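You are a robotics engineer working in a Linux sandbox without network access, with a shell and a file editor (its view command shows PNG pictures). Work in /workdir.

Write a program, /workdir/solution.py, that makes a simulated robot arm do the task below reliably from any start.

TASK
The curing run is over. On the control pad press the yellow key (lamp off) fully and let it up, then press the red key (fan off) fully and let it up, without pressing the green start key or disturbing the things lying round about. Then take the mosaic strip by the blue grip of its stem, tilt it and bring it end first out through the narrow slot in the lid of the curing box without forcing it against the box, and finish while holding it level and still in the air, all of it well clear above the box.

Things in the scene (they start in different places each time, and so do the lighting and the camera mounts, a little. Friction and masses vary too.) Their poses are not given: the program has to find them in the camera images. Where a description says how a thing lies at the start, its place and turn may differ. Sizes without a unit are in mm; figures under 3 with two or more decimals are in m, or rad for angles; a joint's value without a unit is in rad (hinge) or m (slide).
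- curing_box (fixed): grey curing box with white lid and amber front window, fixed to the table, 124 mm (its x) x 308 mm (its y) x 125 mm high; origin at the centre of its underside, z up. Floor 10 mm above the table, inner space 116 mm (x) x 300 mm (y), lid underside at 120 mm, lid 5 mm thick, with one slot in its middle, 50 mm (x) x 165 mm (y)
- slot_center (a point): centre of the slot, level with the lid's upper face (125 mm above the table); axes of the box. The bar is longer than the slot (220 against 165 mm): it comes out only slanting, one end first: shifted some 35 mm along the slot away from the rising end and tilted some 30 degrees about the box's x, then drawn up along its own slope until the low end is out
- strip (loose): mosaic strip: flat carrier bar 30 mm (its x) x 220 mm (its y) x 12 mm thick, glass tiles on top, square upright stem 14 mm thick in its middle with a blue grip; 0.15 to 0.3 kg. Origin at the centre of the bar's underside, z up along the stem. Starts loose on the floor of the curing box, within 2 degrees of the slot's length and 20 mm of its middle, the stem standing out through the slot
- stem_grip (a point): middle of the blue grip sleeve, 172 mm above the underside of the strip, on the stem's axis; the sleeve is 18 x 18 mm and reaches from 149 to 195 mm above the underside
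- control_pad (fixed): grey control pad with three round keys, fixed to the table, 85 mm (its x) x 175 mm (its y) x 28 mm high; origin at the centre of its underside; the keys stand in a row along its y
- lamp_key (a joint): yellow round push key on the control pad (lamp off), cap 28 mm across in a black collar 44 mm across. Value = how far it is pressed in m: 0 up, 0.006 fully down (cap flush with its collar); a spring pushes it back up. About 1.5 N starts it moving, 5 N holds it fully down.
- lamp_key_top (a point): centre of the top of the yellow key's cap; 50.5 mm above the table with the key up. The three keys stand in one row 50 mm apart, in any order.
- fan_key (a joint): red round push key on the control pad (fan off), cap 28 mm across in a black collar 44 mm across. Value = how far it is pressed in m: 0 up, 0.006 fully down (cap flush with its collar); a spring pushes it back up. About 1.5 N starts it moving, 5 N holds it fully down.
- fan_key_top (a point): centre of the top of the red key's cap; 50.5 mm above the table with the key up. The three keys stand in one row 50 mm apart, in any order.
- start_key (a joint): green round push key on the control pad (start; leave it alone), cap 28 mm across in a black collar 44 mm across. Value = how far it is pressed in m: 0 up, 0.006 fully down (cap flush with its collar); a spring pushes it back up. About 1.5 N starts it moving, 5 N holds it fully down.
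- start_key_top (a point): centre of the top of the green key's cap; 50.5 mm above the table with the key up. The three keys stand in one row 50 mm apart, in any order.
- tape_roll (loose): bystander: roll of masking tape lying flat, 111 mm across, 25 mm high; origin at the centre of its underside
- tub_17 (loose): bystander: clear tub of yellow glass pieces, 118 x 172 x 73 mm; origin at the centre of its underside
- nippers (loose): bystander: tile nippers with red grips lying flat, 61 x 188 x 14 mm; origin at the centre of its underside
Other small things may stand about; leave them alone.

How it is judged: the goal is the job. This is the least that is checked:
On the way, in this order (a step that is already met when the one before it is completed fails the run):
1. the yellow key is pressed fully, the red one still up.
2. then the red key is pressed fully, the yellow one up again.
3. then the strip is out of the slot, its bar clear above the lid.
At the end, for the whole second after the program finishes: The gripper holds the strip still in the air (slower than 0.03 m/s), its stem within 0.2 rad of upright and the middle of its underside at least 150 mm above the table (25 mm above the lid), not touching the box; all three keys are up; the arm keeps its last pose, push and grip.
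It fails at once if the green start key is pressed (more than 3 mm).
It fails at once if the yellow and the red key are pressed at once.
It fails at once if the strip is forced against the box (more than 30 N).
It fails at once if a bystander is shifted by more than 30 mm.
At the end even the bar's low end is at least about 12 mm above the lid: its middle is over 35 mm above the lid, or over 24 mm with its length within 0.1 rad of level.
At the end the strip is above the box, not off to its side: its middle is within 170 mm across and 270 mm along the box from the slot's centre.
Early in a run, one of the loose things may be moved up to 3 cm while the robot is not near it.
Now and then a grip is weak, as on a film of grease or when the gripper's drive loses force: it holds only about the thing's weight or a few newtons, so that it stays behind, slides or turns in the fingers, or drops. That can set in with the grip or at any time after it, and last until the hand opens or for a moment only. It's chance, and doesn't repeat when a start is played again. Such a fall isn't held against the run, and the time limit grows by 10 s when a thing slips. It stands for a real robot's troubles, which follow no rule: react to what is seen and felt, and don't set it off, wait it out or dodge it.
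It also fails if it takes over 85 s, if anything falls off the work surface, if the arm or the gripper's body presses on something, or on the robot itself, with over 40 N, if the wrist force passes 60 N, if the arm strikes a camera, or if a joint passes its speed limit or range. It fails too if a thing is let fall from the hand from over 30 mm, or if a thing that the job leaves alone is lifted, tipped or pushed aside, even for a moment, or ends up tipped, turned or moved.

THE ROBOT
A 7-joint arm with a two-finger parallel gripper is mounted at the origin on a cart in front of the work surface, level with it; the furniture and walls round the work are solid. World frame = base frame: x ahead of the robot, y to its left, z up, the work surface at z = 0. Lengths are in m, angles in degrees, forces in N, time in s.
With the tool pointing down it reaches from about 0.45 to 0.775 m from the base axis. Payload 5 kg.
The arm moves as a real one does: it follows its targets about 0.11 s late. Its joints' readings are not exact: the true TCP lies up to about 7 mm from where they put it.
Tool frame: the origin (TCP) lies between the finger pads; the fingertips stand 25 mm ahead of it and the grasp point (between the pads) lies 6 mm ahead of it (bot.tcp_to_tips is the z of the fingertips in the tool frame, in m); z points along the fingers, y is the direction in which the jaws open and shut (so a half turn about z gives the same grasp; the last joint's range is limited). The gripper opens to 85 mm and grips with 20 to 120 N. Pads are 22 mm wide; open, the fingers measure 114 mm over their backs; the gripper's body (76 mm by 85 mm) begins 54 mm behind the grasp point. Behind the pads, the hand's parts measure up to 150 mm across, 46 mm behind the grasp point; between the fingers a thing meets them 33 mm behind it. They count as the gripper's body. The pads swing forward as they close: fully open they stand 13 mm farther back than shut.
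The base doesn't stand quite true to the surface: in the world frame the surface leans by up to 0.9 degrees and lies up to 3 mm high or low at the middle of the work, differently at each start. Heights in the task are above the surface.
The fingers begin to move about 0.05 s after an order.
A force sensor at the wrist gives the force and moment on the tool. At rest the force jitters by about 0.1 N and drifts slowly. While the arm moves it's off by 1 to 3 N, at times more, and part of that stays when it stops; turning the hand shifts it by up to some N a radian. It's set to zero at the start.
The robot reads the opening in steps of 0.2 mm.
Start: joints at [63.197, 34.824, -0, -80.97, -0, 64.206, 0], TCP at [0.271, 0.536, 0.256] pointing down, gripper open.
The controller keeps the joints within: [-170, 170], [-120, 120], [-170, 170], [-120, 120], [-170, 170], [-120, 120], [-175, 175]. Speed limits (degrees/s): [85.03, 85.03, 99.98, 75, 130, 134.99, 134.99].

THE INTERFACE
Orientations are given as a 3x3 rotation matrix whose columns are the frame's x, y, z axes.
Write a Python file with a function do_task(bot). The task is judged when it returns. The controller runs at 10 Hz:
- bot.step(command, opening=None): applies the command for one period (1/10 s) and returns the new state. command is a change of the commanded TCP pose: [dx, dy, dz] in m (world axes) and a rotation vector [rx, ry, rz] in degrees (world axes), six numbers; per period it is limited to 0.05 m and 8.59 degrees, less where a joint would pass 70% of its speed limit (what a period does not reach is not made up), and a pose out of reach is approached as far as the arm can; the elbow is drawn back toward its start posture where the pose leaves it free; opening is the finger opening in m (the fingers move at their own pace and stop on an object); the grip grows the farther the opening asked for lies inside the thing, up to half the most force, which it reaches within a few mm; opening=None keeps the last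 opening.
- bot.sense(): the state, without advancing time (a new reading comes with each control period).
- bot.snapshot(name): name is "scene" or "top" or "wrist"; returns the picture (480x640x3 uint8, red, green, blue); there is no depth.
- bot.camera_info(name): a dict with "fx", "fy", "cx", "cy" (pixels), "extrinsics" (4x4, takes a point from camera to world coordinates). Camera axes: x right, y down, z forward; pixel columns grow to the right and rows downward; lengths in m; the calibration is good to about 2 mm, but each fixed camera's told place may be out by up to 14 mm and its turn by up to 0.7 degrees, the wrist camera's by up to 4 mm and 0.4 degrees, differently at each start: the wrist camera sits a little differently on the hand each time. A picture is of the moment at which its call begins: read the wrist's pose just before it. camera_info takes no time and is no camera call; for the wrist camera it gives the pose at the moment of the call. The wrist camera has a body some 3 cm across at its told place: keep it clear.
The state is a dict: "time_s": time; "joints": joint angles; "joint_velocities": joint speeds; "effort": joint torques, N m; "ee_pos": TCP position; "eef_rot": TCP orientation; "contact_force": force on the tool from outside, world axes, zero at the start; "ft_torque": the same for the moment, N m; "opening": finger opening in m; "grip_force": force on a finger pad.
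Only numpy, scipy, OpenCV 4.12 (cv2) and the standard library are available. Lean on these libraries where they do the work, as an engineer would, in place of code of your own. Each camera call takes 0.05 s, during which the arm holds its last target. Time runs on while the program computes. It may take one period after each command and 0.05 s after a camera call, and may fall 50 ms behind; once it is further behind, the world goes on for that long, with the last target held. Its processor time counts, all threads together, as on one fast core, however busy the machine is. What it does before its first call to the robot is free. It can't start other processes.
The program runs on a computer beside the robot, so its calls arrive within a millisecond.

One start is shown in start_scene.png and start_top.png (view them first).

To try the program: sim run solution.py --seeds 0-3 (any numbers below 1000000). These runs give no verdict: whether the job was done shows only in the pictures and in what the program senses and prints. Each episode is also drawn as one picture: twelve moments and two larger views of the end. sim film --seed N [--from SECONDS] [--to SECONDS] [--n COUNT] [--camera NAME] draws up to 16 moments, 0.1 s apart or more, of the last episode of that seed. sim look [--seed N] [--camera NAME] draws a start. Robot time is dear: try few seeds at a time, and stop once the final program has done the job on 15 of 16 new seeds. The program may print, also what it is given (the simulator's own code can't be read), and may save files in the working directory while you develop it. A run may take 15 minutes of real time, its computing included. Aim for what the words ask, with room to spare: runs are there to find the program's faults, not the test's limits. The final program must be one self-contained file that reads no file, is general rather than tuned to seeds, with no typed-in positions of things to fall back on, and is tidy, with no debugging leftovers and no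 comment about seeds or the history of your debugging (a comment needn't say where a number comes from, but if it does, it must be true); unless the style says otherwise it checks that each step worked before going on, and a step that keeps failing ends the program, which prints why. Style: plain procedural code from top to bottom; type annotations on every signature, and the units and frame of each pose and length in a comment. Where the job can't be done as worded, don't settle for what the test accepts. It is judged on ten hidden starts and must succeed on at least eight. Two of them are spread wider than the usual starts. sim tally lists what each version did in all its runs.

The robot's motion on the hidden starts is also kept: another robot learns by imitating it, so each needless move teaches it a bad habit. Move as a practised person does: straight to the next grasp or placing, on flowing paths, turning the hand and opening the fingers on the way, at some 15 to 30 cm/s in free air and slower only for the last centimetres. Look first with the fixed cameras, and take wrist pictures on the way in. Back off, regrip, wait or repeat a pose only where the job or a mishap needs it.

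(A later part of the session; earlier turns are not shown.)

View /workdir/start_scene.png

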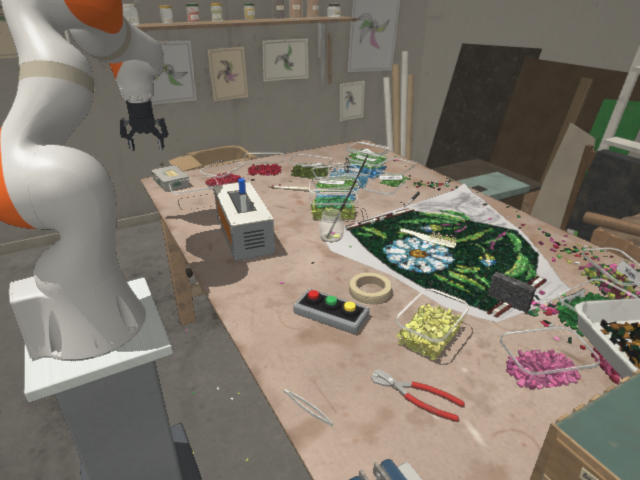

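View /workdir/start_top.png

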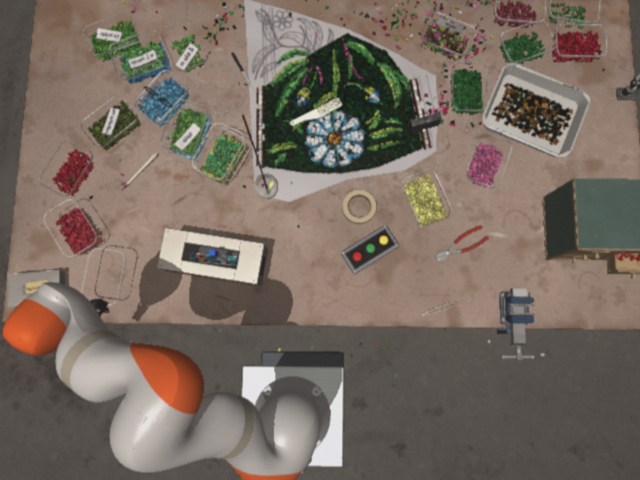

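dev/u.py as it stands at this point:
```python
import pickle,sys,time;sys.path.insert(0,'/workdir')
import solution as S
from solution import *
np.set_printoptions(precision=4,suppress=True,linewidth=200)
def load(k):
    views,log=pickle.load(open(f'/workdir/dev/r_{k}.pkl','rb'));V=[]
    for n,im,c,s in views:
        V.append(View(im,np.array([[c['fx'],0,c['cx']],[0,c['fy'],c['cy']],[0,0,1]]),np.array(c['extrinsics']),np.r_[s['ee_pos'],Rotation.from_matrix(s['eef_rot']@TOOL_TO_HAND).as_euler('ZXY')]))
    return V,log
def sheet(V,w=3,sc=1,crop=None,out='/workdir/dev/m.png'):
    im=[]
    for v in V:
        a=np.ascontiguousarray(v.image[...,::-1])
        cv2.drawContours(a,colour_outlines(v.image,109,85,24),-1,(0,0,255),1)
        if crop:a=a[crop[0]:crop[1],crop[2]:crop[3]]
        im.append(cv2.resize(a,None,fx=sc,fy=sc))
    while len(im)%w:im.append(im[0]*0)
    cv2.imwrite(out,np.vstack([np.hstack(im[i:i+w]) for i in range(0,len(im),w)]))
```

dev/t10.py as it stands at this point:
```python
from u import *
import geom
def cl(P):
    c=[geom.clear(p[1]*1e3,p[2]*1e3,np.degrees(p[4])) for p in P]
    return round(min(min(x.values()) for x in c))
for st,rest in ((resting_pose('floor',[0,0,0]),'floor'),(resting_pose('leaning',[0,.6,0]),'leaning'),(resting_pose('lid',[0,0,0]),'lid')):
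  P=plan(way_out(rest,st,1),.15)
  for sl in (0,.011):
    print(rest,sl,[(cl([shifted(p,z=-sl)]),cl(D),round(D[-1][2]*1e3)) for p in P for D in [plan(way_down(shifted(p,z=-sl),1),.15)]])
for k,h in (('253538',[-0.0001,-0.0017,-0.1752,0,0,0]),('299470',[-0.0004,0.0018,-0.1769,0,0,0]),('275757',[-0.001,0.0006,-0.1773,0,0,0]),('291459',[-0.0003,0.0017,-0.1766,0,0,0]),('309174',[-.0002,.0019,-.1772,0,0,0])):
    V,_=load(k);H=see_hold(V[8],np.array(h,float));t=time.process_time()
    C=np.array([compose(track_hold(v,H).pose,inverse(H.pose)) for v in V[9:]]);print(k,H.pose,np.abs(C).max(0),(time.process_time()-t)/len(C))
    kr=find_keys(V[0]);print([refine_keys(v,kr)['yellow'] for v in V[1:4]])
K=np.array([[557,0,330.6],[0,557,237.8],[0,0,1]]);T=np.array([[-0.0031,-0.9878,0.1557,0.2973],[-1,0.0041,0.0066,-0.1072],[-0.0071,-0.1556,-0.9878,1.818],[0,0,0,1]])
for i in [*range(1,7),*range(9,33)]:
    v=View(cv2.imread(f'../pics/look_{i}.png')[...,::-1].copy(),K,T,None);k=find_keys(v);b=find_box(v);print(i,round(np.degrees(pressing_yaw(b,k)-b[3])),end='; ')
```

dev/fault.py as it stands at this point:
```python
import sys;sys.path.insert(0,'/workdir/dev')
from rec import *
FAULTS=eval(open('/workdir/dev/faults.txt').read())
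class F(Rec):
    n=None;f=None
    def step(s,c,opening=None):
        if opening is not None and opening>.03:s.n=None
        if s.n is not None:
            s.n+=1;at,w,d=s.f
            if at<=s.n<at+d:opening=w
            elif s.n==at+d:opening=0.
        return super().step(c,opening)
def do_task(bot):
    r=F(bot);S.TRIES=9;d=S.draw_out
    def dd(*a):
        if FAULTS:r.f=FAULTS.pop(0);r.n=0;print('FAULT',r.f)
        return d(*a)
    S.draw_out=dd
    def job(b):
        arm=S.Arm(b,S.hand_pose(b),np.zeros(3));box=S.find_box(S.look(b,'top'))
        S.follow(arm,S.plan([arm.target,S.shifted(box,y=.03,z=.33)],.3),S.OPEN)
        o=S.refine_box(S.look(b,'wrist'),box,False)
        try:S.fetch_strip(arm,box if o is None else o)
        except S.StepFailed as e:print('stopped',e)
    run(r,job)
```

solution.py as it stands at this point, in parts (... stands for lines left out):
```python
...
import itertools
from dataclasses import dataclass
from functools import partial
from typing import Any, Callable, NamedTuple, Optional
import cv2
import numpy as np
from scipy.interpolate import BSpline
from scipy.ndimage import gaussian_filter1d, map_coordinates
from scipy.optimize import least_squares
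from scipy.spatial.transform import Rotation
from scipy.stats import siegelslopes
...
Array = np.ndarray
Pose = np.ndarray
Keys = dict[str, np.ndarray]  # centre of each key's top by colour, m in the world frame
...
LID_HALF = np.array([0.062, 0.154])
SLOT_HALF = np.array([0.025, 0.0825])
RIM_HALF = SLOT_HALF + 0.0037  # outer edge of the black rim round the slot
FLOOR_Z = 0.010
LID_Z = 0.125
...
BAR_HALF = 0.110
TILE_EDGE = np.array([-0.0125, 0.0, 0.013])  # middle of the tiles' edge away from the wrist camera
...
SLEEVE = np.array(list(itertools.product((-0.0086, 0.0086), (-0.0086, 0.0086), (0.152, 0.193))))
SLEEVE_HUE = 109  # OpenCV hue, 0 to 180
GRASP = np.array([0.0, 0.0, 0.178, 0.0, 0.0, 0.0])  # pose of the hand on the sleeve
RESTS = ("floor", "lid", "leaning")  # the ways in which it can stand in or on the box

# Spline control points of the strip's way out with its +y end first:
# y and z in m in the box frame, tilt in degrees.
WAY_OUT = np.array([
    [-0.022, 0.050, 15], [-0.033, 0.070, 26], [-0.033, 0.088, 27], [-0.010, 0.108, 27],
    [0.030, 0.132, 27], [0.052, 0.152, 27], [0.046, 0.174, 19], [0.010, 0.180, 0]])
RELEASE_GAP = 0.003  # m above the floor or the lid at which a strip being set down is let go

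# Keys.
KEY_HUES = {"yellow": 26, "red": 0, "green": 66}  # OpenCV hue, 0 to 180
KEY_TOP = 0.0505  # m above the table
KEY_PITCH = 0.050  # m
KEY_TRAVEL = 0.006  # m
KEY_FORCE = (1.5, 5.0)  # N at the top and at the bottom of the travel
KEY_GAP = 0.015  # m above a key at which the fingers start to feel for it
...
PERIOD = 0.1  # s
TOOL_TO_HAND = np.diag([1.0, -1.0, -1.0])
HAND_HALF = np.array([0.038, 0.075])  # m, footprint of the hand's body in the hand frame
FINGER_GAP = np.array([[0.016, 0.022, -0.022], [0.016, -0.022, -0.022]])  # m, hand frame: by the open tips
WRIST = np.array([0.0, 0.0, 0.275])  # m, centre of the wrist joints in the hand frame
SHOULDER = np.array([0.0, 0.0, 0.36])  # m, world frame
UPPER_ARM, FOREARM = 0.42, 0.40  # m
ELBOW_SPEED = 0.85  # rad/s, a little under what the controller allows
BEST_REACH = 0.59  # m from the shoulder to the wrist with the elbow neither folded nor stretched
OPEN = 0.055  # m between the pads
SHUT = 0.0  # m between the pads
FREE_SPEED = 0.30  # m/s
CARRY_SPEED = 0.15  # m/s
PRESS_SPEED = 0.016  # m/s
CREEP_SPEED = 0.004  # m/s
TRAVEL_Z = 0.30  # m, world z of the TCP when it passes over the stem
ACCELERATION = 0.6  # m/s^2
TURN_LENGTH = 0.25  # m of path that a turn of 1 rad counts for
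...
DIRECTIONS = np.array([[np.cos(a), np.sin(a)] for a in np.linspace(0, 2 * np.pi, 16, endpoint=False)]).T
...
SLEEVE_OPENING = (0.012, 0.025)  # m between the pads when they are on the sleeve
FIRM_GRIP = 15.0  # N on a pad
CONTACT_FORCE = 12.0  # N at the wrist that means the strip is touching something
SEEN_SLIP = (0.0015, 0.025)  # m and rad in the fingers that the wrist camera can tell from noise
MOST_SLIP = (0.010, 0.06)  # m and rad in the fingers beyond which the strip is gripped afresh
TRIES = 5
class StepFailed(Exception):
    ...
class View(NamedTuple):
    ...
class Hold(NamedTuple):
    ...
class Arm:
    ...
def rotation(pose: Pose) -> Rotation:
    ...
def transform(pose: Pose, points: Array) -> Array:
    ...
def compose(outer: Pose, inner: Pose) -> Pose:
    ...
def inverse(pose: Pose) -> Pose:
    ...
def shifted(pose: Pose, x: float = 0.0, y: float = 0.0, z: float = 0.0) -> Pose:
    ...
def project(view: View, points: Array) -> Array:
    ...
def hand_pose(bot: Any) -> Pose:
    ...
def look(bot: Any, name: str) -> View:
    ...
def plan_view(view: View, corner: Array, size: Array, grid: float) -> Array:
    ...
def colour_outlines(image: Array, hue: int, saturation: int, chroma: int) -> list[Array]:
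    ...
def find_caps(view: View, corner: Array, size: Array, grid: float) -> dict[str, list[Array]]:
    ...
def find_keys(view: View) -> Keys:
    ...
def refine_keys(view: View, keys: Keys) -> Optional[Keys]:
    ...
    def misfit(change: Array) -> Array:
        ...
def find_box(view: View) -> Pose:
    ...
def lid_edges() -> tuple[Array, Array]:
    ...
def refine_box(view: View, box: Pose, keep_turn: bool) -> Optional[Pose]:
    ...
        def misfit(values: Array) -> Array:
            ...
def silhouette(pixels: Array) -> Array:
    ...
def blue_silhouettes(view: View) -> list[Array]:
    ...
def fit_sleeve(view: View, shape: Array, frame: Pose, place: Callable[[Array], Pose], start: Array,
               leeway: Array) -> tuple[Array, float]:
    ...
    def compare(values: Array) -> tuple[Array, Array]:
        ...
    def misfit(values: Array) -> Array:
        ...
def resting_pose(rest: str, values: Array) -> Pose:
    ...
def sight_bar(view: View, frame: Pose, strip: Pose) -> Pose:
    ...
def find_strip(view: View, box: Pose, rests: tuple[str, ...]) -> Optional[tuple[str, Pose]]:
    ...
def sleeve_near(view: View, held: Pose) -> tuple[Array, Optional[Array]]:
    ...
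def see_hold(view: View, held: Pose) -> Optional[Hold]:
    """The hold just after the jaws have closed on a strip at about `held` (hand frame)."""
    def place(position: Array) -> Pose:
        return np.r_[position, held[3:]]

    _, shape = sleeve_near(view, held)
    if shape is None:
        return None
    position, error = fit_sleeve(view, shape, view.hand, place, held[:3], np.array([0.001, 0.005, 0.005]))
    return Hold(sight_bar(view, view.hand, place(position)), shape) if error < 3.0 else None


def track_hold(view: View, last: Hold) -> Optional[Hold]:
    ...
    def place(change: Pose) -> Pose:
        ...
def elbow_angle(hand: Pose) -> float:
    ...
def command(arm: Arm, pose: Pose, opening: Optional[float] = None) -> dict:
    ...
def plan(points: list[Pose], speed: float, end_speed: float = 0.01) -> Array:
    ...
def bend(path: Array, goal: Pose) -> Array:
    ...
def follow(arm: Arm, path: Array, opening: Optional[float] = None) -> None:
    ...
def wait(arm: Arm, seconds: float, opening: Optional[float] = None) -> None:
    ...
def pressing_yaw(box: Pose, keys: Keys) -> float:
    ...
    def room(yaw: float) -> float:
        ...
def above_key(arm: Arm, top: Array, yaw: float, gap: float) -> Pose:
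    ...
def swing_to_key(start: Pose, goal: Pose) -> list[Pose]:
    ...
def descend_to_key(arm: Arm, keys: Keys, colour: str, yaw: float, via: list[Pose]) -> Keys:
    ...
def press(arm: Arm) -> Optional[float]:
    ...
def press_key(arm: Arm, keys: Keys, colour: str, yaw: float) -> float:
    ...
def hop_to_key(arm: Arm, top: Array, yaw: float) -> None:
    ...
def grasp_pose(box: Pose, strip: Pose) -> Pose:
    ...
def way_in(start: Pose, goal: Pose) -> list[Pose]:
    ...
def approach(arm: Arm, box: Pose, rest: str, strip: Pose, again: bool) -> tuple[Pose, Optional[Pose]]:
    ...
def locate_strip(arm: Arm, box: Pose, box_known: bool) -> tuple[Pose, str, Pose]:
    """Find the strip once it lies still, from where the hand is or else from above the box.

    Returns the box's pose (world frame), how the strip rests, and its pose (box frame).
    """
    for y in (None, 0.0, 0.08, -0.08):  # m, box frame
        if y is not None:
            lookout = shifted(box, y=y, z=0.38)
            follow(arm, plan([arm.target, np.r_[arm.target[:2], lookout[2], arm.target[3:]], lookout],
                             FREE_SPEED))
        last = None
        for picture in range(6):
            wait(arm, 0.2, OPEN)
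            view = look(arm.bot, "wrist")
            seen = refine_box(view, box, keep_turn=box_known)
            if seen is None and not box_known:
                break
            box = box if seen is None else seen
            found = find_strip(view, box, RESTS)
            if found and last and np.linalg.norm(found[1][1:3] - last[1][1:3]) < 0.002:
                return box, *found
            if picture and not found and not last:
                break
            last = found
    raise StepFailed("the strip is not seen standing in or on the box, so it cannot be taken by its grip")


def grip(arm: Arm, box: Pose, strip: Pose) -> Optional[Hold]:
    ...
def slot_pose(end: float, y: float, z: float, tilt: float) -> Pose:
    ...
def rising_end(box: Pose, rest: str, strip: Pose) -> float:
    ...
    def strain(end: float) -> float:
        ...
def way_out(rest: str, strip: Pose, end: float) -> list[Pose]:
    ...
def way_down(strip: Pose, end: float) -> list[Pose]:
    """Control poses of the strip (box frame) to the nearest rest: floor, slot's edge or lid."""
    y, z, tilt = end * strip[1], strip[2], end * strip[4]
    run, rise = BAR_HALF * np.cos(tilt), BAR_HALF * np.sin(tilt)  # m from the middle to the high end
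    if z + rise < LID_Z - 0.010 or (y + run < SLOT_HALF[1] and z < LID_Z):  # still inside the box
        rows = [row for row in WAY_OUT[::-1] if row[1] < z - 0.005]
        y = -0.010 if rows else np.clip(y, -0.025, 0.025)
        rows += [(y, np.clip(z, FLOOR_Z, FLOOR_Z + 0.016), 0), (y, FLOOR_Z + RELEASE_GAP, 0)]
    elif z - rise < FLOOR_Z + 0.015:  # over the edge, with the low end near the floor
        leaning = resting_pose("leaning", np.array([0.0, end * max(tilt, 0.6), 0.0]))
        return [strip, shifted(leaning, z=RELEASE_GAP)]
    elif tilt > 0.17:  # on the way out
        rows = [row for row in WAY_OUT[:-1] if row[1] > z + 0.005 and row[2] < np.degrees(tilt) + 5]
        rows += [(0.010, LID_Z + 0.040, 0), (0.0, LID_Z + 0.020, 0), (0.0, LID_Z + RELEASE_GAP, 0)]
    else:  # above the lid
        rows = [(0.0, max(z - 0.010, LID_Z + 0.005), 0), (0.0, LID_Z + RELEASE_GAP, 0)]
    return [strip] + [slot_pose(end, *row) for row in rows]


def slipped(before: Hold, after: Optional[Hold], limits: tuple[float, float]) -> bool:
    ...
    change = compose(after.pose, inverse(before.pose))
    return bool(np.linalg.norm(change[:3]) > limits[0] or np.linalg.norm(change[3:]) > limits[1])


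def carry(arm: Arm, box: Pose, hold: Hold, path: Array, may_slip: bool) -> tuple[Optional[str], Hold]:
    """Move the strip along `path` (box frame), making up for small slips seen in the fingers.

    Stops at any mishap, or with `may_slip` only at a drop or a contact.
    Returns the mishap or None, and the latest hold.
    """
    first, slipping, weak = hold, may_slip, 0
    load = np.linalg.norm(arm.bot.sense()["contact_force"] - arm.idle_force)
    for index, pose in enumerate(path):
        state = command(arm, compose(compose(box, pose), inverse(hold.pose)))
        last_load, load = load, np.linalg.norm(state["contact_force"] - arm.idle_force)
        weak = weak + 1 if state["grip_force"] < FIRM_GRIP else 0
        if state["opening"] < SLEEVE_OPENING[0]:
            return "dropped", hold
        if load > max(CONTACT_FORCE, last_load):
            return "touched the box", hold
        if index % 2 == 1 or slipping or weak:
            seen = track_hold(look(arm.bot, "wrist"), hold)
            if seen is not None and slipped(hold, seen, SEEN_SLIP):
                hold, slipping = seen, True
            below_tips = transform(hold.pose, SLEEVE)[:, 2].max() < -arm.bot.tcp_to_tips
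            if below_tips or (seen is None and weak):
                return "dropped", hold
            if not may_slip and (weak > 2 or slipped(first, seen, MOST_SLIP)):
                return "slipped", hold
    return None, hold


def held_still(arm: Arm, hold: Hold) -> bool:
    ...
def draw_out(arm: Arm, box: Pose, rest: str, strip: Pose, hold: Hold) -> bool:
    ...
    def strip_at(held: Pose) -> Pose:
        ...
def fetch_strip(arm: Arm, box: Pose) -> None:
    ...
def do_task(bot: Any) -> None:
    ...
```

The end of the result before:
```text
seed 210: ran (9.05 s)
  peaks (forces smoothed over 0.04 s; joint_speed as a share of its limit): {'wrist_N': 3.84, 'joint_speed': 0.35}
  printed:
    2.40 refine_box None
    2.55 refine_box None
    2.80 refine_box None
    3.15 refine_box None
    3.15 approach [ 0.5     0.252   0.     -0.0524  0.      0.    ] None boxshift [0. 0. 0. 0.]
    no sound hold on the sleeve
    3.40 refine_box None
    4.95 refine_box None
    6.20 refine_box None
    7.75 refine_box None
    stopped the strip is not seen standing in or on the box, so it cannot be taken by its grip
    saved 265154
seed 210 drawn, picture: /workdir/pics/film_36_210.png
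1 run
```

```bash
cd /workdir; python3 - <<'E'
s=open('solution.py').read()
a='''            seen = refine_box(view, box, keep_turn=box_known)
'''
assert a in s
s=s.replace(a,'''            seen = refine_box(view, box if box_known or y is None else find_box(view), keep_turn=box_known)
''')
open('solution.py','w').write(s)
E
sim run dev/fault.py --seeds 210 | cut -c1-170 | grep -v find_strip; cd dev;  python3 -c "
from u import *
V,log=load('265154')
for s,c,o in log:
    if np.linalg.norm(s['contact_force'])>6:print(round(s['time_s'],2),s['ee_pos'][2].round(4),c[2].round(4),s['contact_force'].round(1),round(s['grip_force']),o)
"
```

```text
seed 210: ran (13.85 s, 0.15 s of it while the program computed)
  peaks (forces smoothed over 0.04 s; joint_speed as a share of its limit): {'wrist_N': 5.35, 'joint_speed': 0.4}
  printed:
    2.40 refine_box None
    2.55 refine_box None
    2.80 refine_box None
    3.15 refine_box None
    3.15 approach [ 0.5     0.252   0.     -0.0524  0.      0.    ] None boxshift [0. 0. 0. 0.]
    no sound hold on the sleeve
    3.40 refine_box None
    7.05 approach [ 0.5034  0.2882 -0.0042 -0.0669  0.0016 -0.004 ] [-0.0008  0.0027  0.01   -0.0077  0.     -0.0117] boxshift [-0.0018 -0.0004 -0.0015  0.    ]
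    7.50 see_hold [-0.0002 -0.0031 -0.1755 -0.0004 -0.0001 -0.0025]
    FAULT (1, 0.0184, 2)
    7.65 track_hold [ 0.0001  0.0001 -0.0001 -0.0023  0.0041 -0.0004] op 0.0183 g 0.2 F [-0.3 -0.  -0.4]
    7.80 track_hold [ 0.      0.0003 -0.0023 -0.001   0.0006 -0.0018] op 0.0183 g 0.4 F [-0.1 -0.6 -0.2]
    7.95 track_hold [-0.     -0.0002 -0.004   0.0019 -0.0023 -0.0004] op 0.0172 g 59.7 F [-0.3 -1.1 -1. ]
    12.15 carry None [0.   0.01 0.18 0.   0.   0.  ] lagerr 0.0059
    the strip is held level above the box
    saved 265154
seed 210 drawn, picture: /workdir/pics/film_37_210.png
1 run
```

```bash
cd /workdir; sed -i "s/S.follow(arm,S.plan(\[arm.target,S.shifted(box,y=.03,z=.33)\],.3),S.OPEN)/S.follow(arm,S.plan([arm.target,S.shifted(box,y=.03,z=.33)],.3),S.OPEN);box=S.find_box(S.look(b,'wrist'))/" dev/fault.py; echo "[(1,.0184,3),(1,.0186,3),(1,.0183,4),(2,.0184,2)]" > dev/faults.txt; sim run dev/fault.py --seeds 210 | cut -c1-170 | grep -v find_strip; cd dev; cat > big.py <<'E'
from u import *
V,log=load(sys.argv[1])
for s,c,o in log:
    if np.linalg.norm(s['contact_force'])>6:print(round(s['time_s'],2),s['ee_pos'][2].round(4),c[2].round(4),s['contact_force'].round(1),round(s['grip_force']),o)
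E
python3 big.py 265154
```

```text
seed 210: ran (22.9 s)
  peaks (forces smoothed over 0.04 s; joint_speed as a share of its limit): {'wrist_N': 39.06, 'joint_speed': 0.47}
  printed:
    3.95 approach [ 0.5045  0.2878 -0.0042 -0.0666 -0.0024 -0.0125] [-0.0015  0.0024  0.01   -0.0019  0.     -0.0052] boxshift [-0.0013 -0.0005 -0.0014  0.0011]
    4.40 see_hold [-0.0005 -0.0032 -0.1758  0.0066 -0.0002 -0.0024]
    FAULT (1, 0.0184, 3)
    4.55 track_hold [ 0.0001  0.0002  0.     -0.0038  0.0008 -0.0003] op 0.0183 g 0.0 F [-0.2 -0.1  1. ]
    4.70 track_hold [ 0.0001  0.0003 -0.0025 -0.0039 -0.002   0.0007] op 0.0183 g 0.1 F [-0.7 -0.3 -0. ]
    4.85 track_hold [ 0.      0.     -0.0053 -0.0032 -0.0109 -0.0012] op 0.0183 g 0.3 F [-0.8 -0.8  1.5]
    4.85 carry slipped [-0.0002 -0.007   0.0248 -0.0023  0.0484 -0.0024] lagerr 0.0208
    the strip slipped
    5.00 track_hold [ 0.     -0.0001 -0.0035  0.002   0.0014  0.002 ] op 0.0171 g 60.9 F [-0.2 -0.5 -1.2]
    5.70 carry touched the box [ 0.    -0.007  0.013  0.     0.     0.   ] lagerr 0.0014
    6.85 approach [ 0.5041  0.2878 -0.0029 -0.0666 -0.0024 -0.0125] [-0.0001 -0.007   0.01    0.0008  0.     -0.0079] boxshift [ 0.     -0.     -0.0001  0.    ]
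    7.30 see_hold [ 0.0004 -0.0032 -0.1766  0.004  -0.0002  0.0004]
    FAULT (1, 0.0186, 3)
    7.45 track_hold [ 0.0001  0.     -0.0001 -0.0041  0.0017  0.0005] op 0.0186 g 0.0 F [ 0.3 -0.5 -0. ]
    7.60 track_hold [ 0.0001  0.0001 -0.003  -0.0041  0.0007 -0.0009] op 0.0186 g 0.1 F [-0.7 -0.3  0.7]
    7.75 track_hold [-0.     -0.0001 -0.0074  0.0008 -0.0158 -0.0028] op 0.0186 g 0.0 F [-0.4 -0.8  1.1]
    7.75 carry slipped [ 0.0005 -0.0135  0.0222  0.0017  0.0441 -0.0042] lagerr 0.0199
    the strip slipped
    7.90 track_hold [ 0.     -0.0002 -0.0051 -0.0008  0.0025  0.0019] op 0.0169 g 59.1 F [-0.3 -0.4 -1.7]
    8.65 carry None [ 0.     -0.0135  0.013  -0.      0.      0.    ] lagerr 0.0005
    9.90 approach [ 0.5041  0.2878 -0.0027 -0.0666 -0.0024 -0.0125] [-0.0007 -0.0139  0.01   -0.0003  0.     -0.0052] boxshift [-0.     -0.0001 -0.0001  0.    ]
    10.35 see_hold [ 0.0004 -0.0031 -0.1766  0.0027 -0.0002 -0.0013]
    FAULT (1, 0.0183, 4)
    10.50 track_hold [ 0.      0.0001 -0.0001 -0.0037  0.0014  0.0003] op 0.0183 g 0.1 F [ 0.1 -0.4  0. ]
    10.65 track_hold [ 0.0001 -0.     -0.0028 -0.0039  0.0011 -0.0009] op 0.0183 g 0.2 F [-0.9 -0.2  0.9]
    10.80 track_hold [-0.0001  0.0001 -0.0062  0.0021 -0.0073 -0.0004] op 0.0183 g 0.6 F [-0.7 -1.   0.5]
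    10.80 carry slipped [-0.     -0.0161  0.0234  0.0025  0.0522 -0.0017] lagerr 0.0198
    the strip slipped
    10.95 track_hold [ 0.      0.     -0.0061  0.0002 -0.0071 -0.001 ] op 0.0183 g 0.6 F [-0.3 -1.1 -0.8]
    11.10 track_hold [-0.0001 -0.0001 -0.001   0.0028  0.0056 -0.0007] op 0.0169 g 60.8 F [ 0.1 -0.5 -1.6]
    11.40 track_hold [-0.0001 -0.0001 -0.001   0.0023  0.0056 -0.0002] op 0.0169 g 60.8 F [-0.2 -0.1 -1.5]
    11.70 carry None [ 0.     -0.0161  0.013  -0.      0.      0.    ] lagerr 0.0006
    12.95 approach [ 0.5042  0.2878 -0.0027 -0.0666 -0.0024 -0.0125] [-0.0003 -0.0158  0.01   -0.0002 -0.     -0.0074] boxshift [-0.     -0.     -0.0001  0.    ]
    13.40 see_hold [ 0.0004 -0.0031 -0.1766  0.0043 -0.0002  0.0002]
    FAULT (2, 0.0184, 2)
    13.65 track_hold [ 0.      0.0002 -0.0023 -0.0031  0.0007 -0.0004] op 0.0183 g 0.1 F [ 0.5  0.1 -0.2]
    13.80 track_hold [-0.     -0.0001 -0.0061 -0.0011 -0.0074 -0.0016] op 0.0185 g 1.7 F [ 0.9 -1.7 -1.1]
    13.95 track_hold [ 0.     -0.     -0.005   0.0013  0.0007  0.0016] op 0.0169 g 60.8 F [-0.1 -2.6 -0.3]
    13.95 carry slipped [-0.0003 -0.0168  0.0312  0.0016  0.1113  0.001 ] lagerr 0.0288
    the strip slipped
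    14.25 track_hold [-0.     -0.      0.     -0.0004  0.0066 -0.0006] op 0.0177 g 12.2 F [ 0.4 -0.4 -1.2]
    14.40 track_hold [-0.0001  0.     -0.0083 -0.0015 -0.0026 -0.0035] op 0.0177 g 10.5 F [ 0.2  0.5 -1.9]
    14.55 track_hold [ 0.0001 -0.0001 -0.0006  0.0024  0.0042 -0.0003] op 0.0177 g 9.0 F [ 0.1 -0.3 -0.3]
    14.70 track_hold [-0.      0.     -0.0061 -0.0001 -0.0012 -0.0016] op 0.0177 g 10.8 F [-0.5  0.4 -0.4]
    14.85 track_hold [-0.     -0.      0.0005 -0.0009 -0.0002 -0.    ] op 0.0177 g 11.0 F [-0.7 -0.2 -0.1]
    15.00 track_hold [-0.0001  0.0001 -0.0018  0.0046 -0.0008 -0.0022] op 0.0177 g 11.4 F [ 0.2 -1.   1.2]
    15.15 track_hold [-0.     -0.0002  0.001   0.0002  0.0031 -0.0013] op 0.0177 g 11.3 F [-0.  -0.3 -1.1]
    15.15 carry None [-0.     -0.0168  0.013   0.      0.      0.    ] lagerr 0.0021
    16.50 approach [ 0.5043  0.2879 -0.0027 -0.0666 -0.0024 -0.0125] [-0.0004 -0.0168  0.01   -0.0024  0.     -0.0072] boxshift [ 0.      0.     -0.0001  0.    ]
    16.95 see_hold [-0.     -0.0031 -0.1767  0.0047 -0.0002 -0.0004]
    19.10 track_hold [ 0.     -0.     -0.0005 -0.0018 -0.0012 -0.0002] op 0.0179 g 13.2 F [-0.3 -0.   0.1]
    19.25 track_hold [ 0.      0.0001 -0.0053 -0.0019 -0.0047 -0.0004] op 0.0172 g 63.2 F [ 0.3  1.8 -0.4]
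    21.20 carry None [-0.    0.01  0.18 -0.    0.    0.  ] lagerr 0.0059
    the strip is held level above the box
    saved 265154
seed 210 drawn, picture: /workdir/pics/film_38_210.png
1 run
5.7 0.1973 -0.0012 [-2.3 -3.  20.7] 64 None
5.8 0.1972 0.0 [-4.8 -6.2 38.7] 66 None
11.8 0.2022 0.0 [-1.  -0.  10.2] 62 None
```

```bash
cd /workdir; python3 - <<'E'
s=open('solution.py').read()
def rep(a,b):
    global s
    assert s.count(a)==1,(s.count(a),a)
    s=s.replace(a,b)
rep("RELEASE_GAP = 0.003","RELEASE_GAP = 0.008")
rep('''    """The hold just after the jaws have closed on a strip at about `held` (hand frame)."""''','''    """The hold just after the jaws have closed on a strip at about `held` (hand frame).

    The jaws may have shifted it sideways; its height stays, as it still rests on the box.
    """''')
rep('''    return Hold(sight_bar(view, view.hand, place(position)), shape) if error < 3.0 else None''','''    position[2] = held[2]
    return Hold(sight_bar(view, view.hand, place(position)), shape) if error < 3.0 else None''')
rep('''        state = command(arm, compose(compose(box, pose), inverse(hold.pose)))
''','''        trail.append(arm.target)
        state = command(arm, compose(compose(box, pose), inverse(hold.pose)))
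''')
rep('''            return "touched the box", hold''','''            command(arm, trail[-2:][0])
            return "touched the box", hold''')
rep("    first, slipping, weak = hold, may_slip, 0\n","    first, slipping, weak, trail = hold, may_slip, 0, []\n")
rep("Stops at any mishap, or with `may_slip` only at a drop or a contact.","Stops at any mishap, or with `may_slip` only at a drop or a contact; it eases off a contact.")
rep('''        y = -0.010 if rows else np.clip(y, -0.025, 0.025)
        rows += [(y, np.clip(z, FLOOR_Z, FLOOR_Z + 0.016), 0), (y, FLOOR_Z + RELEASE_GAP, 0)]
''','''        rest_y = -0.010 if rows else np.clip(y, -0.025, 0.025)
        if tilt > 0.1 and z - rise < FLOOR_Z + 0.012:  # first lift the low end off the floor again
            rows.insert(0, (y, FLOOR_Z + 0.016 + rise, np.degrees(tilt)))
        rows += [(rest_y, np.clip(z, FLOOR_Z + RELEASE_GAP, FLOOR_Z + 0.020), 0),
                 (rest_y, FLOOR_Z + RELEASE_GAP, 0)]
''')
rep("max(z - 0.010, LID_Z + 0.005)","max(z - 0.010, LID_Z + RELEASE_GAP)")
rep("(0.0, LID_Z + 0.020, 0), (0.0","(0.0, LID_Z + 0.025, 0), (0.0")
open('solution.py','w').write(s)
E
(cd dev; python3 t10.py 2>&1| head -6); echo "[(1,.0184,3),(5,.0184,2),(9,.0184,1),(9,.0183,2),(17,.0184,2),(3,.0184,2)]" > dev/faults.txt; sim run dev/fault.py --seeds 210,11 | cut -c1-150 | grep -v 'find_strip\|track_hold\|approach'; cd dev; python3 big.py 265154; python3 big.py 253538
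```

```text
floor 0 [(3, 5, 18), (8, 8, 18), (12, 8, 18), (13, 8, 18), (13, 8, 18), (13, 8, 18), (12, 8, 18), (12, 8, 18), (12, 8, 18), (13, 8, 18), (12, 8, 18), (15, 8, 18), (22, 8, 18), (25, 8, 133), (27, 8, 133), (27, 8, 133), (25, 8, 133), (23, 8, 133), (23, 8, 133), (23, 8, 133), (24, 8, 133), (22, 8, 133), (22, 8, 133), (26, 8, 133), (33, 8, 133), (40, 8, 133), (46, 8, 133), (50, 8, 133), (52, 8, 133), (53, 8, 133), (55, 8, 133)]
floor 0.011 [(-8, -6, 18), (-3, -1, 18), (1, 2, 18), (2, 5, 18), (2, 5, 18), (2, 5, 18), (1, 4, 18), (1, 4, 18), (2, 5, 18), (4, 7, 18), (9, 8, 18), (10, 8, 18), (11, 8, 18), (14, 8, 133), (16, 8, 133), (18, 8, 133), (20, 8, 133), (22, 8, 133), (26, 8, 133), (28, 8, 133), (25, 8, 133), (22, 8, 133), (19, 8, 133), (18, 8, 133), (22, 8, 133), (29, 8, 133), (35, 8, 133), (39, 8, 133), (41, 8, 133), (42, 8, 133), (44, 8, 133)]
leaning 0 [(2, 3, 79), (6, 7, 79), (14, 8, 133), (20, 8, 133), (25, 8, 133), (28, 8, 133), (26, 8, 133), (24, 8, 133), (22, 8, 133), (23, 8, 133), (23, 8, 133), (23, 8, 133), (22, 8, 133), (24, 8, 133), (29, 8, 133), (36, 8, 133), (43, 8, 133), (48, 8, 133), (51, 8, 133), (53, 8, 133), (54, 8, 133), (55, 8, 133)]
leaning 0.011 [(-7, -7, 79), (-5, -2, 79), (3, 4, 79), (9, 8, 133), (14, 8, 133), (17, 8, 133), (19, 8, 133), (21, 8, 133), (24, 8, 133), (29, 8, 133), (27, 8, 133), (24, 8, 133), (21, 8, 133), (17, 8, 133), (19, 8, 133), (25, 8, 133), (32, 8, 133), (37, 8, 133), (40, 8, 133), (42, 8, 133), (43, 8, 133), (44, 8, 133)]
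lid 0 [(3, 5, 133), (11, 8, 133), (24, 8, 133), (36, 8, 133), (44, 8, 133), (49, 8, 133), (52, 8, 133), (54, 8, 133), (55, 8, 133)]
lid 0.011 [(-7, -6, 133), (0, 2, 133), (13, 8, 133), (25, 8, 133), (33, 8, 133), (38, 8, 133), (41, 8, 133), (43, 8, 133), (44, 8, 133)]
seed 210: ran (34.65 s)
  peaks (forces smoothed over 0.04 s; joint_speed as a share of its limit): {'wrist_N': 5.4, 'joint_speed': 0.48}
  printed:
    4.40 see_hold [-0.0012 -0.0032 -0.1781  0.0054 -0.0002  0.0015]
    FAULT (1, 0.0184, 3)
    4.85 carry slipped [-0.0005 -0.0071  0.0227 -0.0012  0.0466 -0.0008] lagerr 0.0201
    the strip slipped
    5.60 carry None [ 0.     -0.0071  0.018  -0.      0.      0.    ] lagerr 0.0005
    7.30 see_hold [-0.0002 -0.0031 -0.1781  0.0053 -0.0002  0.0037]
    FAULT (5, 0.0184, 2)
    8.10 carry slipped [ 0.001  -0.0221  0.0337  0.0022  0.1823 -0.0058] lagerr 0.0193
    the strip slipped
    9.45 carry None [ 0.     -0.0221  0.018  -0.      0.      0.    ] lagerr 0.0006
    11.25 see_hold [-0.0002 -0.0032 -0.1781  0.0033 -0.0002  0.0018]
    FAULT (9, 0.0184, 1)
    12.55 carry slipped [-0.0008 -0.0284  0.0589  0.0042  0.4132  0.0025] lagerr 0.0222
    the strip slipped
    14.65 carry None [-0.    -0.01   0.018  0.     0.     0.   ] lagerr 0.0006
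    16.35 see_hold [ 0.0003 -0.0032 -0.1781  0.0034 -0.0002  0.0031]
    FAULT (9, 0.0183, 2)
    17.65 carry slipped [-0.0006 -0.028   0.0585 -0.0034  0.4141  0.0047] lagerr 0.0249
    the strip slipped
    19.75 carry None [-0.    -0.01   0.018  0.     0.     0.   ] lagerr 0.0006
    21.55 see_hold [-0.0003 -0.003  -0.1781  0.0049 -0.0002 -0.0088]
    FAULT (17, 0.0184, 2)
    23.85 carry slipped [-0.0004  0.0412  0.1165 -0.0009  0.4307  0.0017] lagerr 0.0060
    the strip slipped
    26.70 carry None [ 0.     0.     0.133 -0.     0.     0.   ] lagerr 0.0006
    28.60 see_hold [-0.0007 -0.0032 -0.1781  0.0041 -0.0002  0.0048]
    FAULT (3, 0.0184, 2)
    29.15 carry slipped [-0.0017 -0.0084  0.1401  0.0094 -0.011  -0.0002] lagerr 0.0083
    the strip slipped
    29.90 carry None [0.    0.    0.133 0.    0.    0.   ] lagerr 0.0006
    31.85 see_hold [-0.0005 -0.0031 -0.1781  0.0043 -0.0002  0.0029]
    32.95 carry None [-0.0001 -0.0006  0.18   -0.      0.      0.    ] lagerr 0.0012
    the strip is held level above the box
    saved 265154
seed 11: ran (35.05 s)
  peaks (forces smoothed over 0.04 s; joint_speed as a share of its limit): {'wrist_N': 7.7, 'joint_speed': 0.52}
  printed:
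    4.90 see_hold [-0.0011 -0.0016 -0.1781 -0.0019 -0.0002  0.0052]
    FAULT (1, 0.0184, 3)
    5.35 carry slipped [ 0.0004 -0.0042  0.0188 -0.0156 -0.0284  0.0008] lagerr 0.0197
    the strip slipped
    5.95 carry None [ 0.     -0.0042  0.018   0.      0.      0.    ] lagerr 0.0019
    7.65 see_hold [-0.0002 -0.0017 -0.1781 -0.0007 -0.0002  0.0074]
    FAULT (5, 0.0184, 2)
    8.45 carry slipped [ 0.      0.012   0.0332  0.0047 -0.2092  0.0011] lagerr 0.0394
    the strip slipped
    9.95 carry None [-0.     0.012  0.018  0.     0.    -0.   ] lagerr 0.0006
    11.75 see_hold [-0.0002 -0.0017 -0.1781  0.0004 -0.0001  0.0046]
    FAULT (9, 0.0184, 1)
    13.25 carry slipped [-0.0001  0.0233  0.0603  0.0096 -0.4435  0.005 ] lagerr 0.0225
    the strip slipped
    15.35 carry None [0.    0.01  0.018 0.    0.    0.   ] lagerr 0.0006
    17.15 see_hold [-0.0001 -0.0017 -0.1781 -0.0009 -0.0002  0.0039]
    FAULT (9, 0.0183, 2)
    18.55 carry slipped [-0.0005  0.0241  0.059   0.004  -0.4357  0.005 ] lagerr 0.0201
    the strip slipped
    20.65 carry None [ 0.     0.01   0.018 -0.     0.     0.   ] lagerr 0.0006
    22.45 see_hold [-0.0001 -0.0017 -0.1781  0.0001 -0.0002  0.0006]
    FAULT (17, 0.0184, 2)
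    24.75 carry slipped [-0.0001 -0.042   0.1285 -0.0022 -0.4657 -0.0002] lagerr 0.0055
    the strip slipped
    27.30 carry None [0.    0.    0.133 0.    0.    0.   ] lagerr 0.0006
    29.00 see_hold [-0.0001 -0.0017 -0.1781  0.0006 -0.0001  0.0045]
    FAULT (3, 0.0184, 2)
    29.55 carry slipped [-0.0009 -0.0089  0.1392  0.0064 -0.0199  0.0028] lagerr 0.0151
    the strip slipped
    30.30 carry None [-0.     0.     0.133  0.     0.     0.   ] lagerr 0.0011
    32.25 see_hold [-0.0002 -0.0017 -0.1781 -0.0006 -0.0001  0.0041]
    33.35 carry None [-0.0002  0.0006  0.18    0.      0.      0.    ] lagerr 0.0012
    the strip is held level above the box
    saved 253538
seed 11 drawn, picture: /workdir/pics/film_40_11.png
seed 210 drawn, picture: /workdir/pics/film_40_210.png
2 run
23.65 0.2806 0.0081 [ 0.4 -1.4 -6.3] 5 0.0184
4.85 0.1822 0.0 [-0.7 -0.8  6.7] 59 0.0
```

```bash
cd /workdir; python3 - <<'E'
import ast,re
src=open('solution.py').read();t=ast.parse(src)
for n in ast.walk(t):
    if isinstance(n,ast.FunctionDef):
        if n.returns is None or any(a.annotation is None for a in n.args.args):print('unannotated',n.name)
        if len(re.findall(r'\b'+n.name+r'\b',src))<2 and n.name!='do_task':print('unused',n.name)
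for n in t.body:
    if isinstance(n,ast.Assign):
        for x in ast.walk(n.targets[0]):
            if isinstance(x,ast.Name) and len(re.findall(r'\b'+x.id+r'\b',src))<2:print('unused',x.id)
print(len(src.splitlines()),max(map(len,src.splitlines())));print([l.strip() for l in src.splitlines() if 'print(' in l or 'seed' in l])
E
sim run solution.py --seeds 300-307 | grep -v 'printed:\|drawn'
```

```text
825 112
['print(f"{colour} key pressed to its stop")', 'print(f"the strip {mishap or \'slipped\'}")', 'print("no sound hold on the sleeve")', 'print("the strip is held level above the box")', 'print(f"stopped: {reason}")']
seed 300: ran (17.99 s, 0.09 s of it while the program computed)
  peaks (forces smoothed over 0.04 s; joint_speed as a share of its limit): {'wrist_N': 13.78, 'joint_speed': 0.48}
    yellow key pressed to its stop
    red key pressed to its stop
    the strip is held level above the box
seed 301: ran (23.18 s, 0.08 s of it while the program computed)
  peaks (forces smoothed over 0.04 s; joint_speed as a share of its limit): {'wrist_N': 19.12, 'joint_speed': 0.42}
    yellow key pressed to its stop
    red key pressed to its stop
    the strip slipped
    the strip is held level above the box
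seed 302: ran (17.01 s, 0.11 s of it while the program computed)
  peaks (forces smoothed over 0.04 s; joint_speed as a share of its limit): {'wrist_N': 17.21, 'joint_speed': 0.39}
    yellow key pressed to its stop
    red key pressed to its stop
    the strip is held level above the box
seed 303: ran (17.07 s, 0.07 s of it while the program computed)
  peaks (forces smoothed over 0.04 s; joint_speed as a share of its limit): {'wrist_N': 17.46, 'joint_speed': 0.58}
    yellow key pressed to its stop
    red key pressed to its stop
    the strip is held level above the box
seed 304: ran (16.48 s, 0.08 s of it while the program computed)
  peaks (forces smoothed over 0.04 s; joint_speed as a share of its limit): {'wrist_N': 23.46, 'joint_speed': 0.46}
    yellow key pressed to its stop
    red key pressed to its stop
    the strip is held level above the box
seed 305: ran (17.48 s, 0.08 s of it while the program computed)
  peaks (forces smoothed over 0.04 s; joint_speed as a share of its limit): {'wrist_N': 16.13, 'joint_speed': 0.47}
    yellow key pressed to its stop
    red key pressed to its stop
    the strip is held level above the box
seed 306: ran (17.37 s, 0.07 s of it while the program computed)
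  peaks (forces smoothed over 0.04 s; joint_speed as a share of its limit): {'wrist_N': 19.41, 'joint_speed': 0.39}
    yellow key pressed to its stop
    red key pressed to its stop
    the strip is held level above the box
seed 307: ran (17.67 s, 0.07 s of it while the program computed)
  peaks (forces smoothed over 0.04 s; joint_speed as a share of its limit): {'wrist_N': 17.86, 'joint_speed': 0.4}
    yellow key pressed to its stop
    red key pressed to its stop
    the strip is held level above the box
8 run
```

```bash
cd /workdir; sim run solution.py --seeds 308-315 | grep -v 'printed:\|drawn'; sim tally | tail -8; cd pics; python3 -c "
import cv2,glob,numpy as np
im=[cv2.resize(cv2.imread(sorted(glob.glob(f'film_*_{s}.png'))[-1])[675:],(600,225),interpolation=cv2.INTER_AREA) for s in range(300,316)]
im+=[im[0]*0]*2
cv2.imwrite('m.png',np.vstack([np.hstack(im[i:i+3]) for i in range(0,18,3)]))"; cp $(ls film_*_301.png) f301.png
```

View /workdir/pics/m.png

View /workdir/pics/f301.png

```text
seed 308: ran (17.59 s, 0.09 s of it while the program computed)
  peaks (forces smoothed over 0.04 s; joint_speed as a share of its limit): {'wrist_N': 15.26, 'joint_speed': 0.5}
    yellow key pressed to its stop
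    red key pressed to its stop
    the strip is held level above the box
seed 309: ran (16.58 s, 0.08 s of it while the program computed)
  peaks (forces smoothed over 0.04 s; joint_speed as a share of its limit): {'wrist_N': 11.68, 'joint_speed': 0.4}
    yellow key pressed to its stop
    red key pressed to its stop
    the strip is held level above the box
seed 310: ran (17.88 s, 0.08 s of it while the program computed)
  peaks (forces smoothed over 0.04 s; joint_speed as a share of its limit): {'wrist_N': 16.54, 'joint_speed': 0.45}
    yellow key pressed to its stop
    red key pressed to its stop
    the strip is held level above the box
seed 311: ran (16.96 s, 0.06 s of it while the program computed)
  peaks (forces smoothed over 0.04 s; joint_speed as a share of its limit): {'wrist_N': 13.14, 'joint_speed': 0.41}
    yellow key pressed to its stop
    red key pressed to its stop
    the strip is held level above the box
seed 312: ran (17.61 s, 0.06 s of it while the program computed)
  peaks (forces smoothed over 0.04 s; joint_speed as a share of its limit): {'wrist_N': 12.5, 'joint_speed': 0.62}
    yellow key pressed to its stop
    red key pressed to its stop
    the strip is held level above the box
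seed 313: ran (17.07 s, 0.07 s of it while the program computed)
  peaks (forces smoothed over 0.04 s; joint_speed as a share of its limit): {'wrist_N': 11.59, 'joint_speed': 0.38}
    yellow key pressed to its stop
    red key pressed to its stop
    the strip is held level above the box
seed 314: ran (17.78 s, 0.08 s of it while the program computed)
  peaks (forces smoothed over 0.04 s; joint_speed as a share of its limit): {'wrist_N': 15.02, 'joint_speed': 0.42}
    yellow key pressed to its stop
    red key pressed to its stop
    the strip is held level above the box
seed 315: ran (16.91 s, 0.11 s of it while the program computed)
  peaks (forces smoothed over 0.04 s; joint_speed as a share of its limit): {'wrist_N': 17.3, 'joint_speed': 0.43}
    yellow key pressed to its stop
    red key pressed to its stop
    the strip is held level above the box
8 run
version 3, dev/rec.py: 1 runs, on seeds 1; peak wrist force 17 N, highest fall 0 mm, largest shift of a thing to be left alone 0 mm
version 4, dev/rec.py: 1 runs, on seeds 1; peak wrist force 17 N, highest fall 0 mm, largest shift of a thing to be left alone 0 mm
version 5, dev/fault.py: 2 runs, on seeds 2; peak wrist force 6 N, highest fall 27 mm, largest shift of a thing to be left alone 0 mm
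version 6, dev/fault.py: 5 runs, on seeds 3-4,11,210; peak wrist force 8 N, highest fall 28 mm, largest shift of a thing to be left alone 0 mm
version 7, dev/rec.py: 10 runs, on seeds 8,10-11,25,27,100-103,210; peak wrist force 19 N, highest fall 0 mm, largest shift of a thing to be left alone 0 mm
version 8, solution.py: 16 runs, on seeds 200-215; peak wrist force 45 N, highest fall 0 mm, largest shift of a thing to be left alone 0 mm
version 9, dev/fault.py: 3 runs, on seeds 11,210; peak wrist force 39 N, highest fall 4 mm, largest shift of a thing to be left alone 0 mm
version 10, solution.py as it stands: 16 runs, on seeds 300-315; peak wrist force 24 N, highest fall 1 mm, largest shift of a thing to be left alone 0 mm
```

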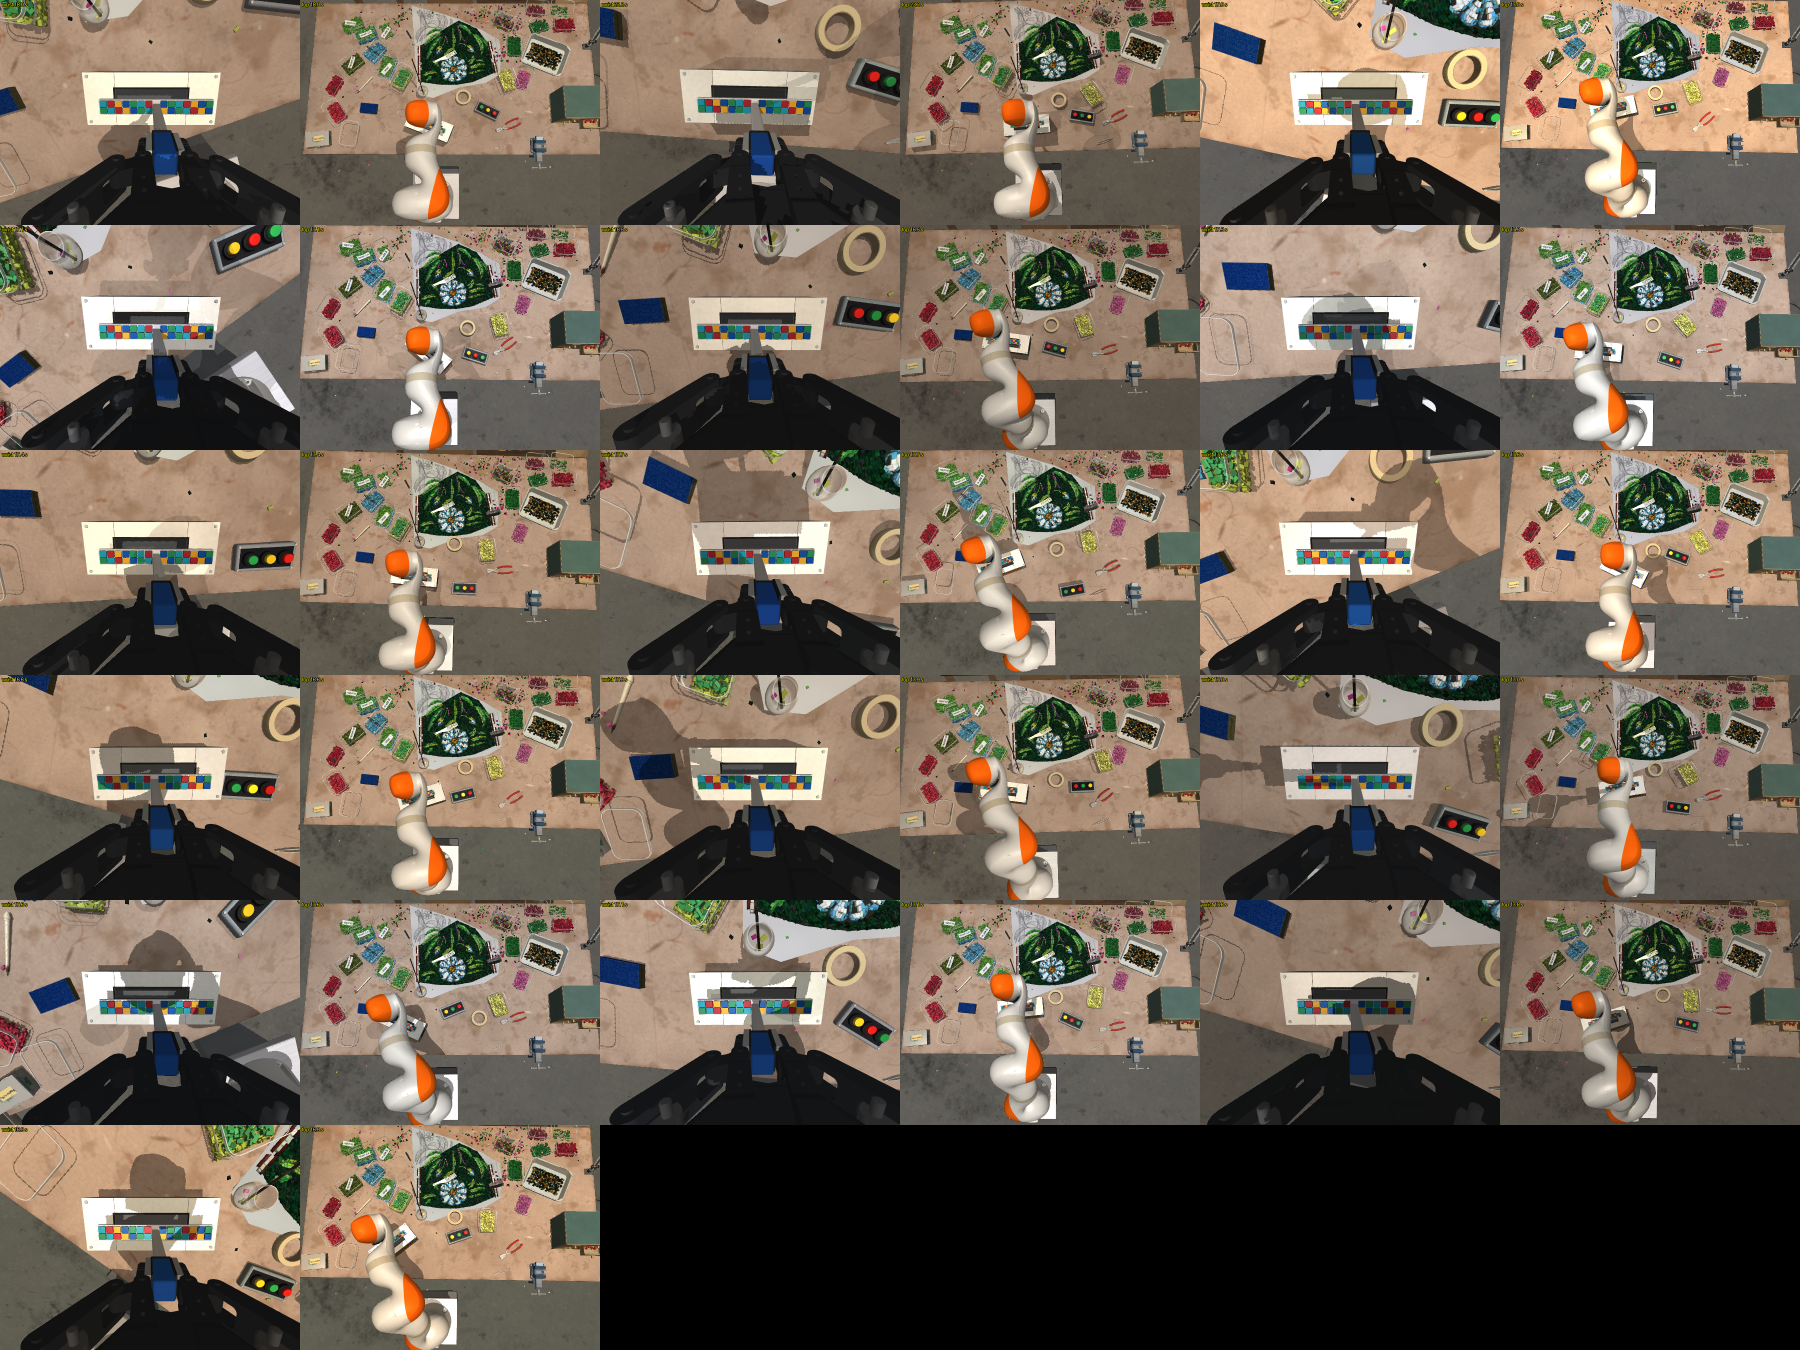

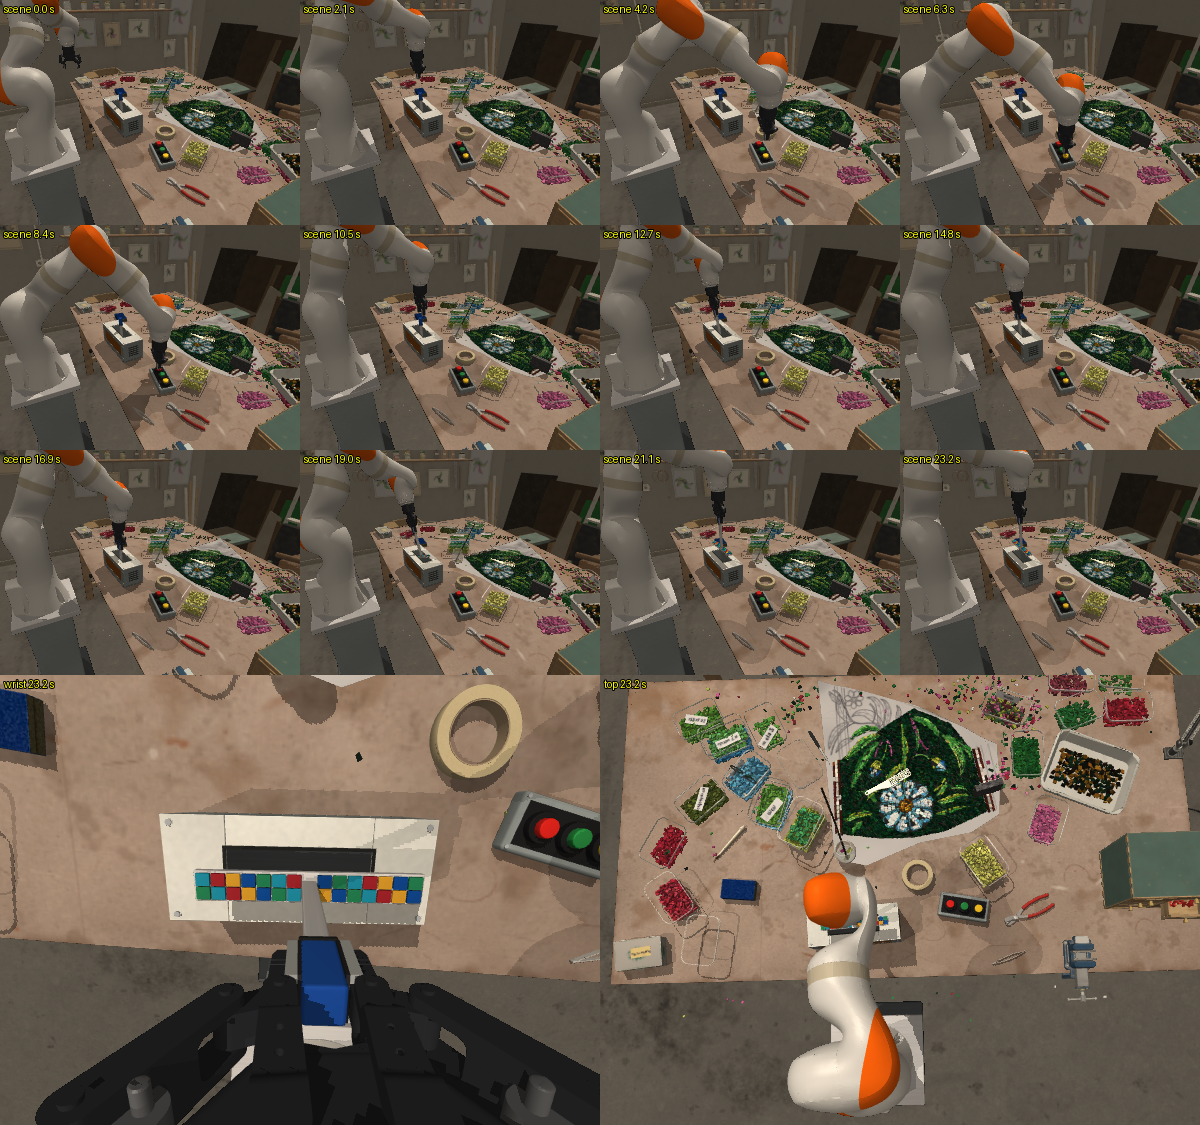

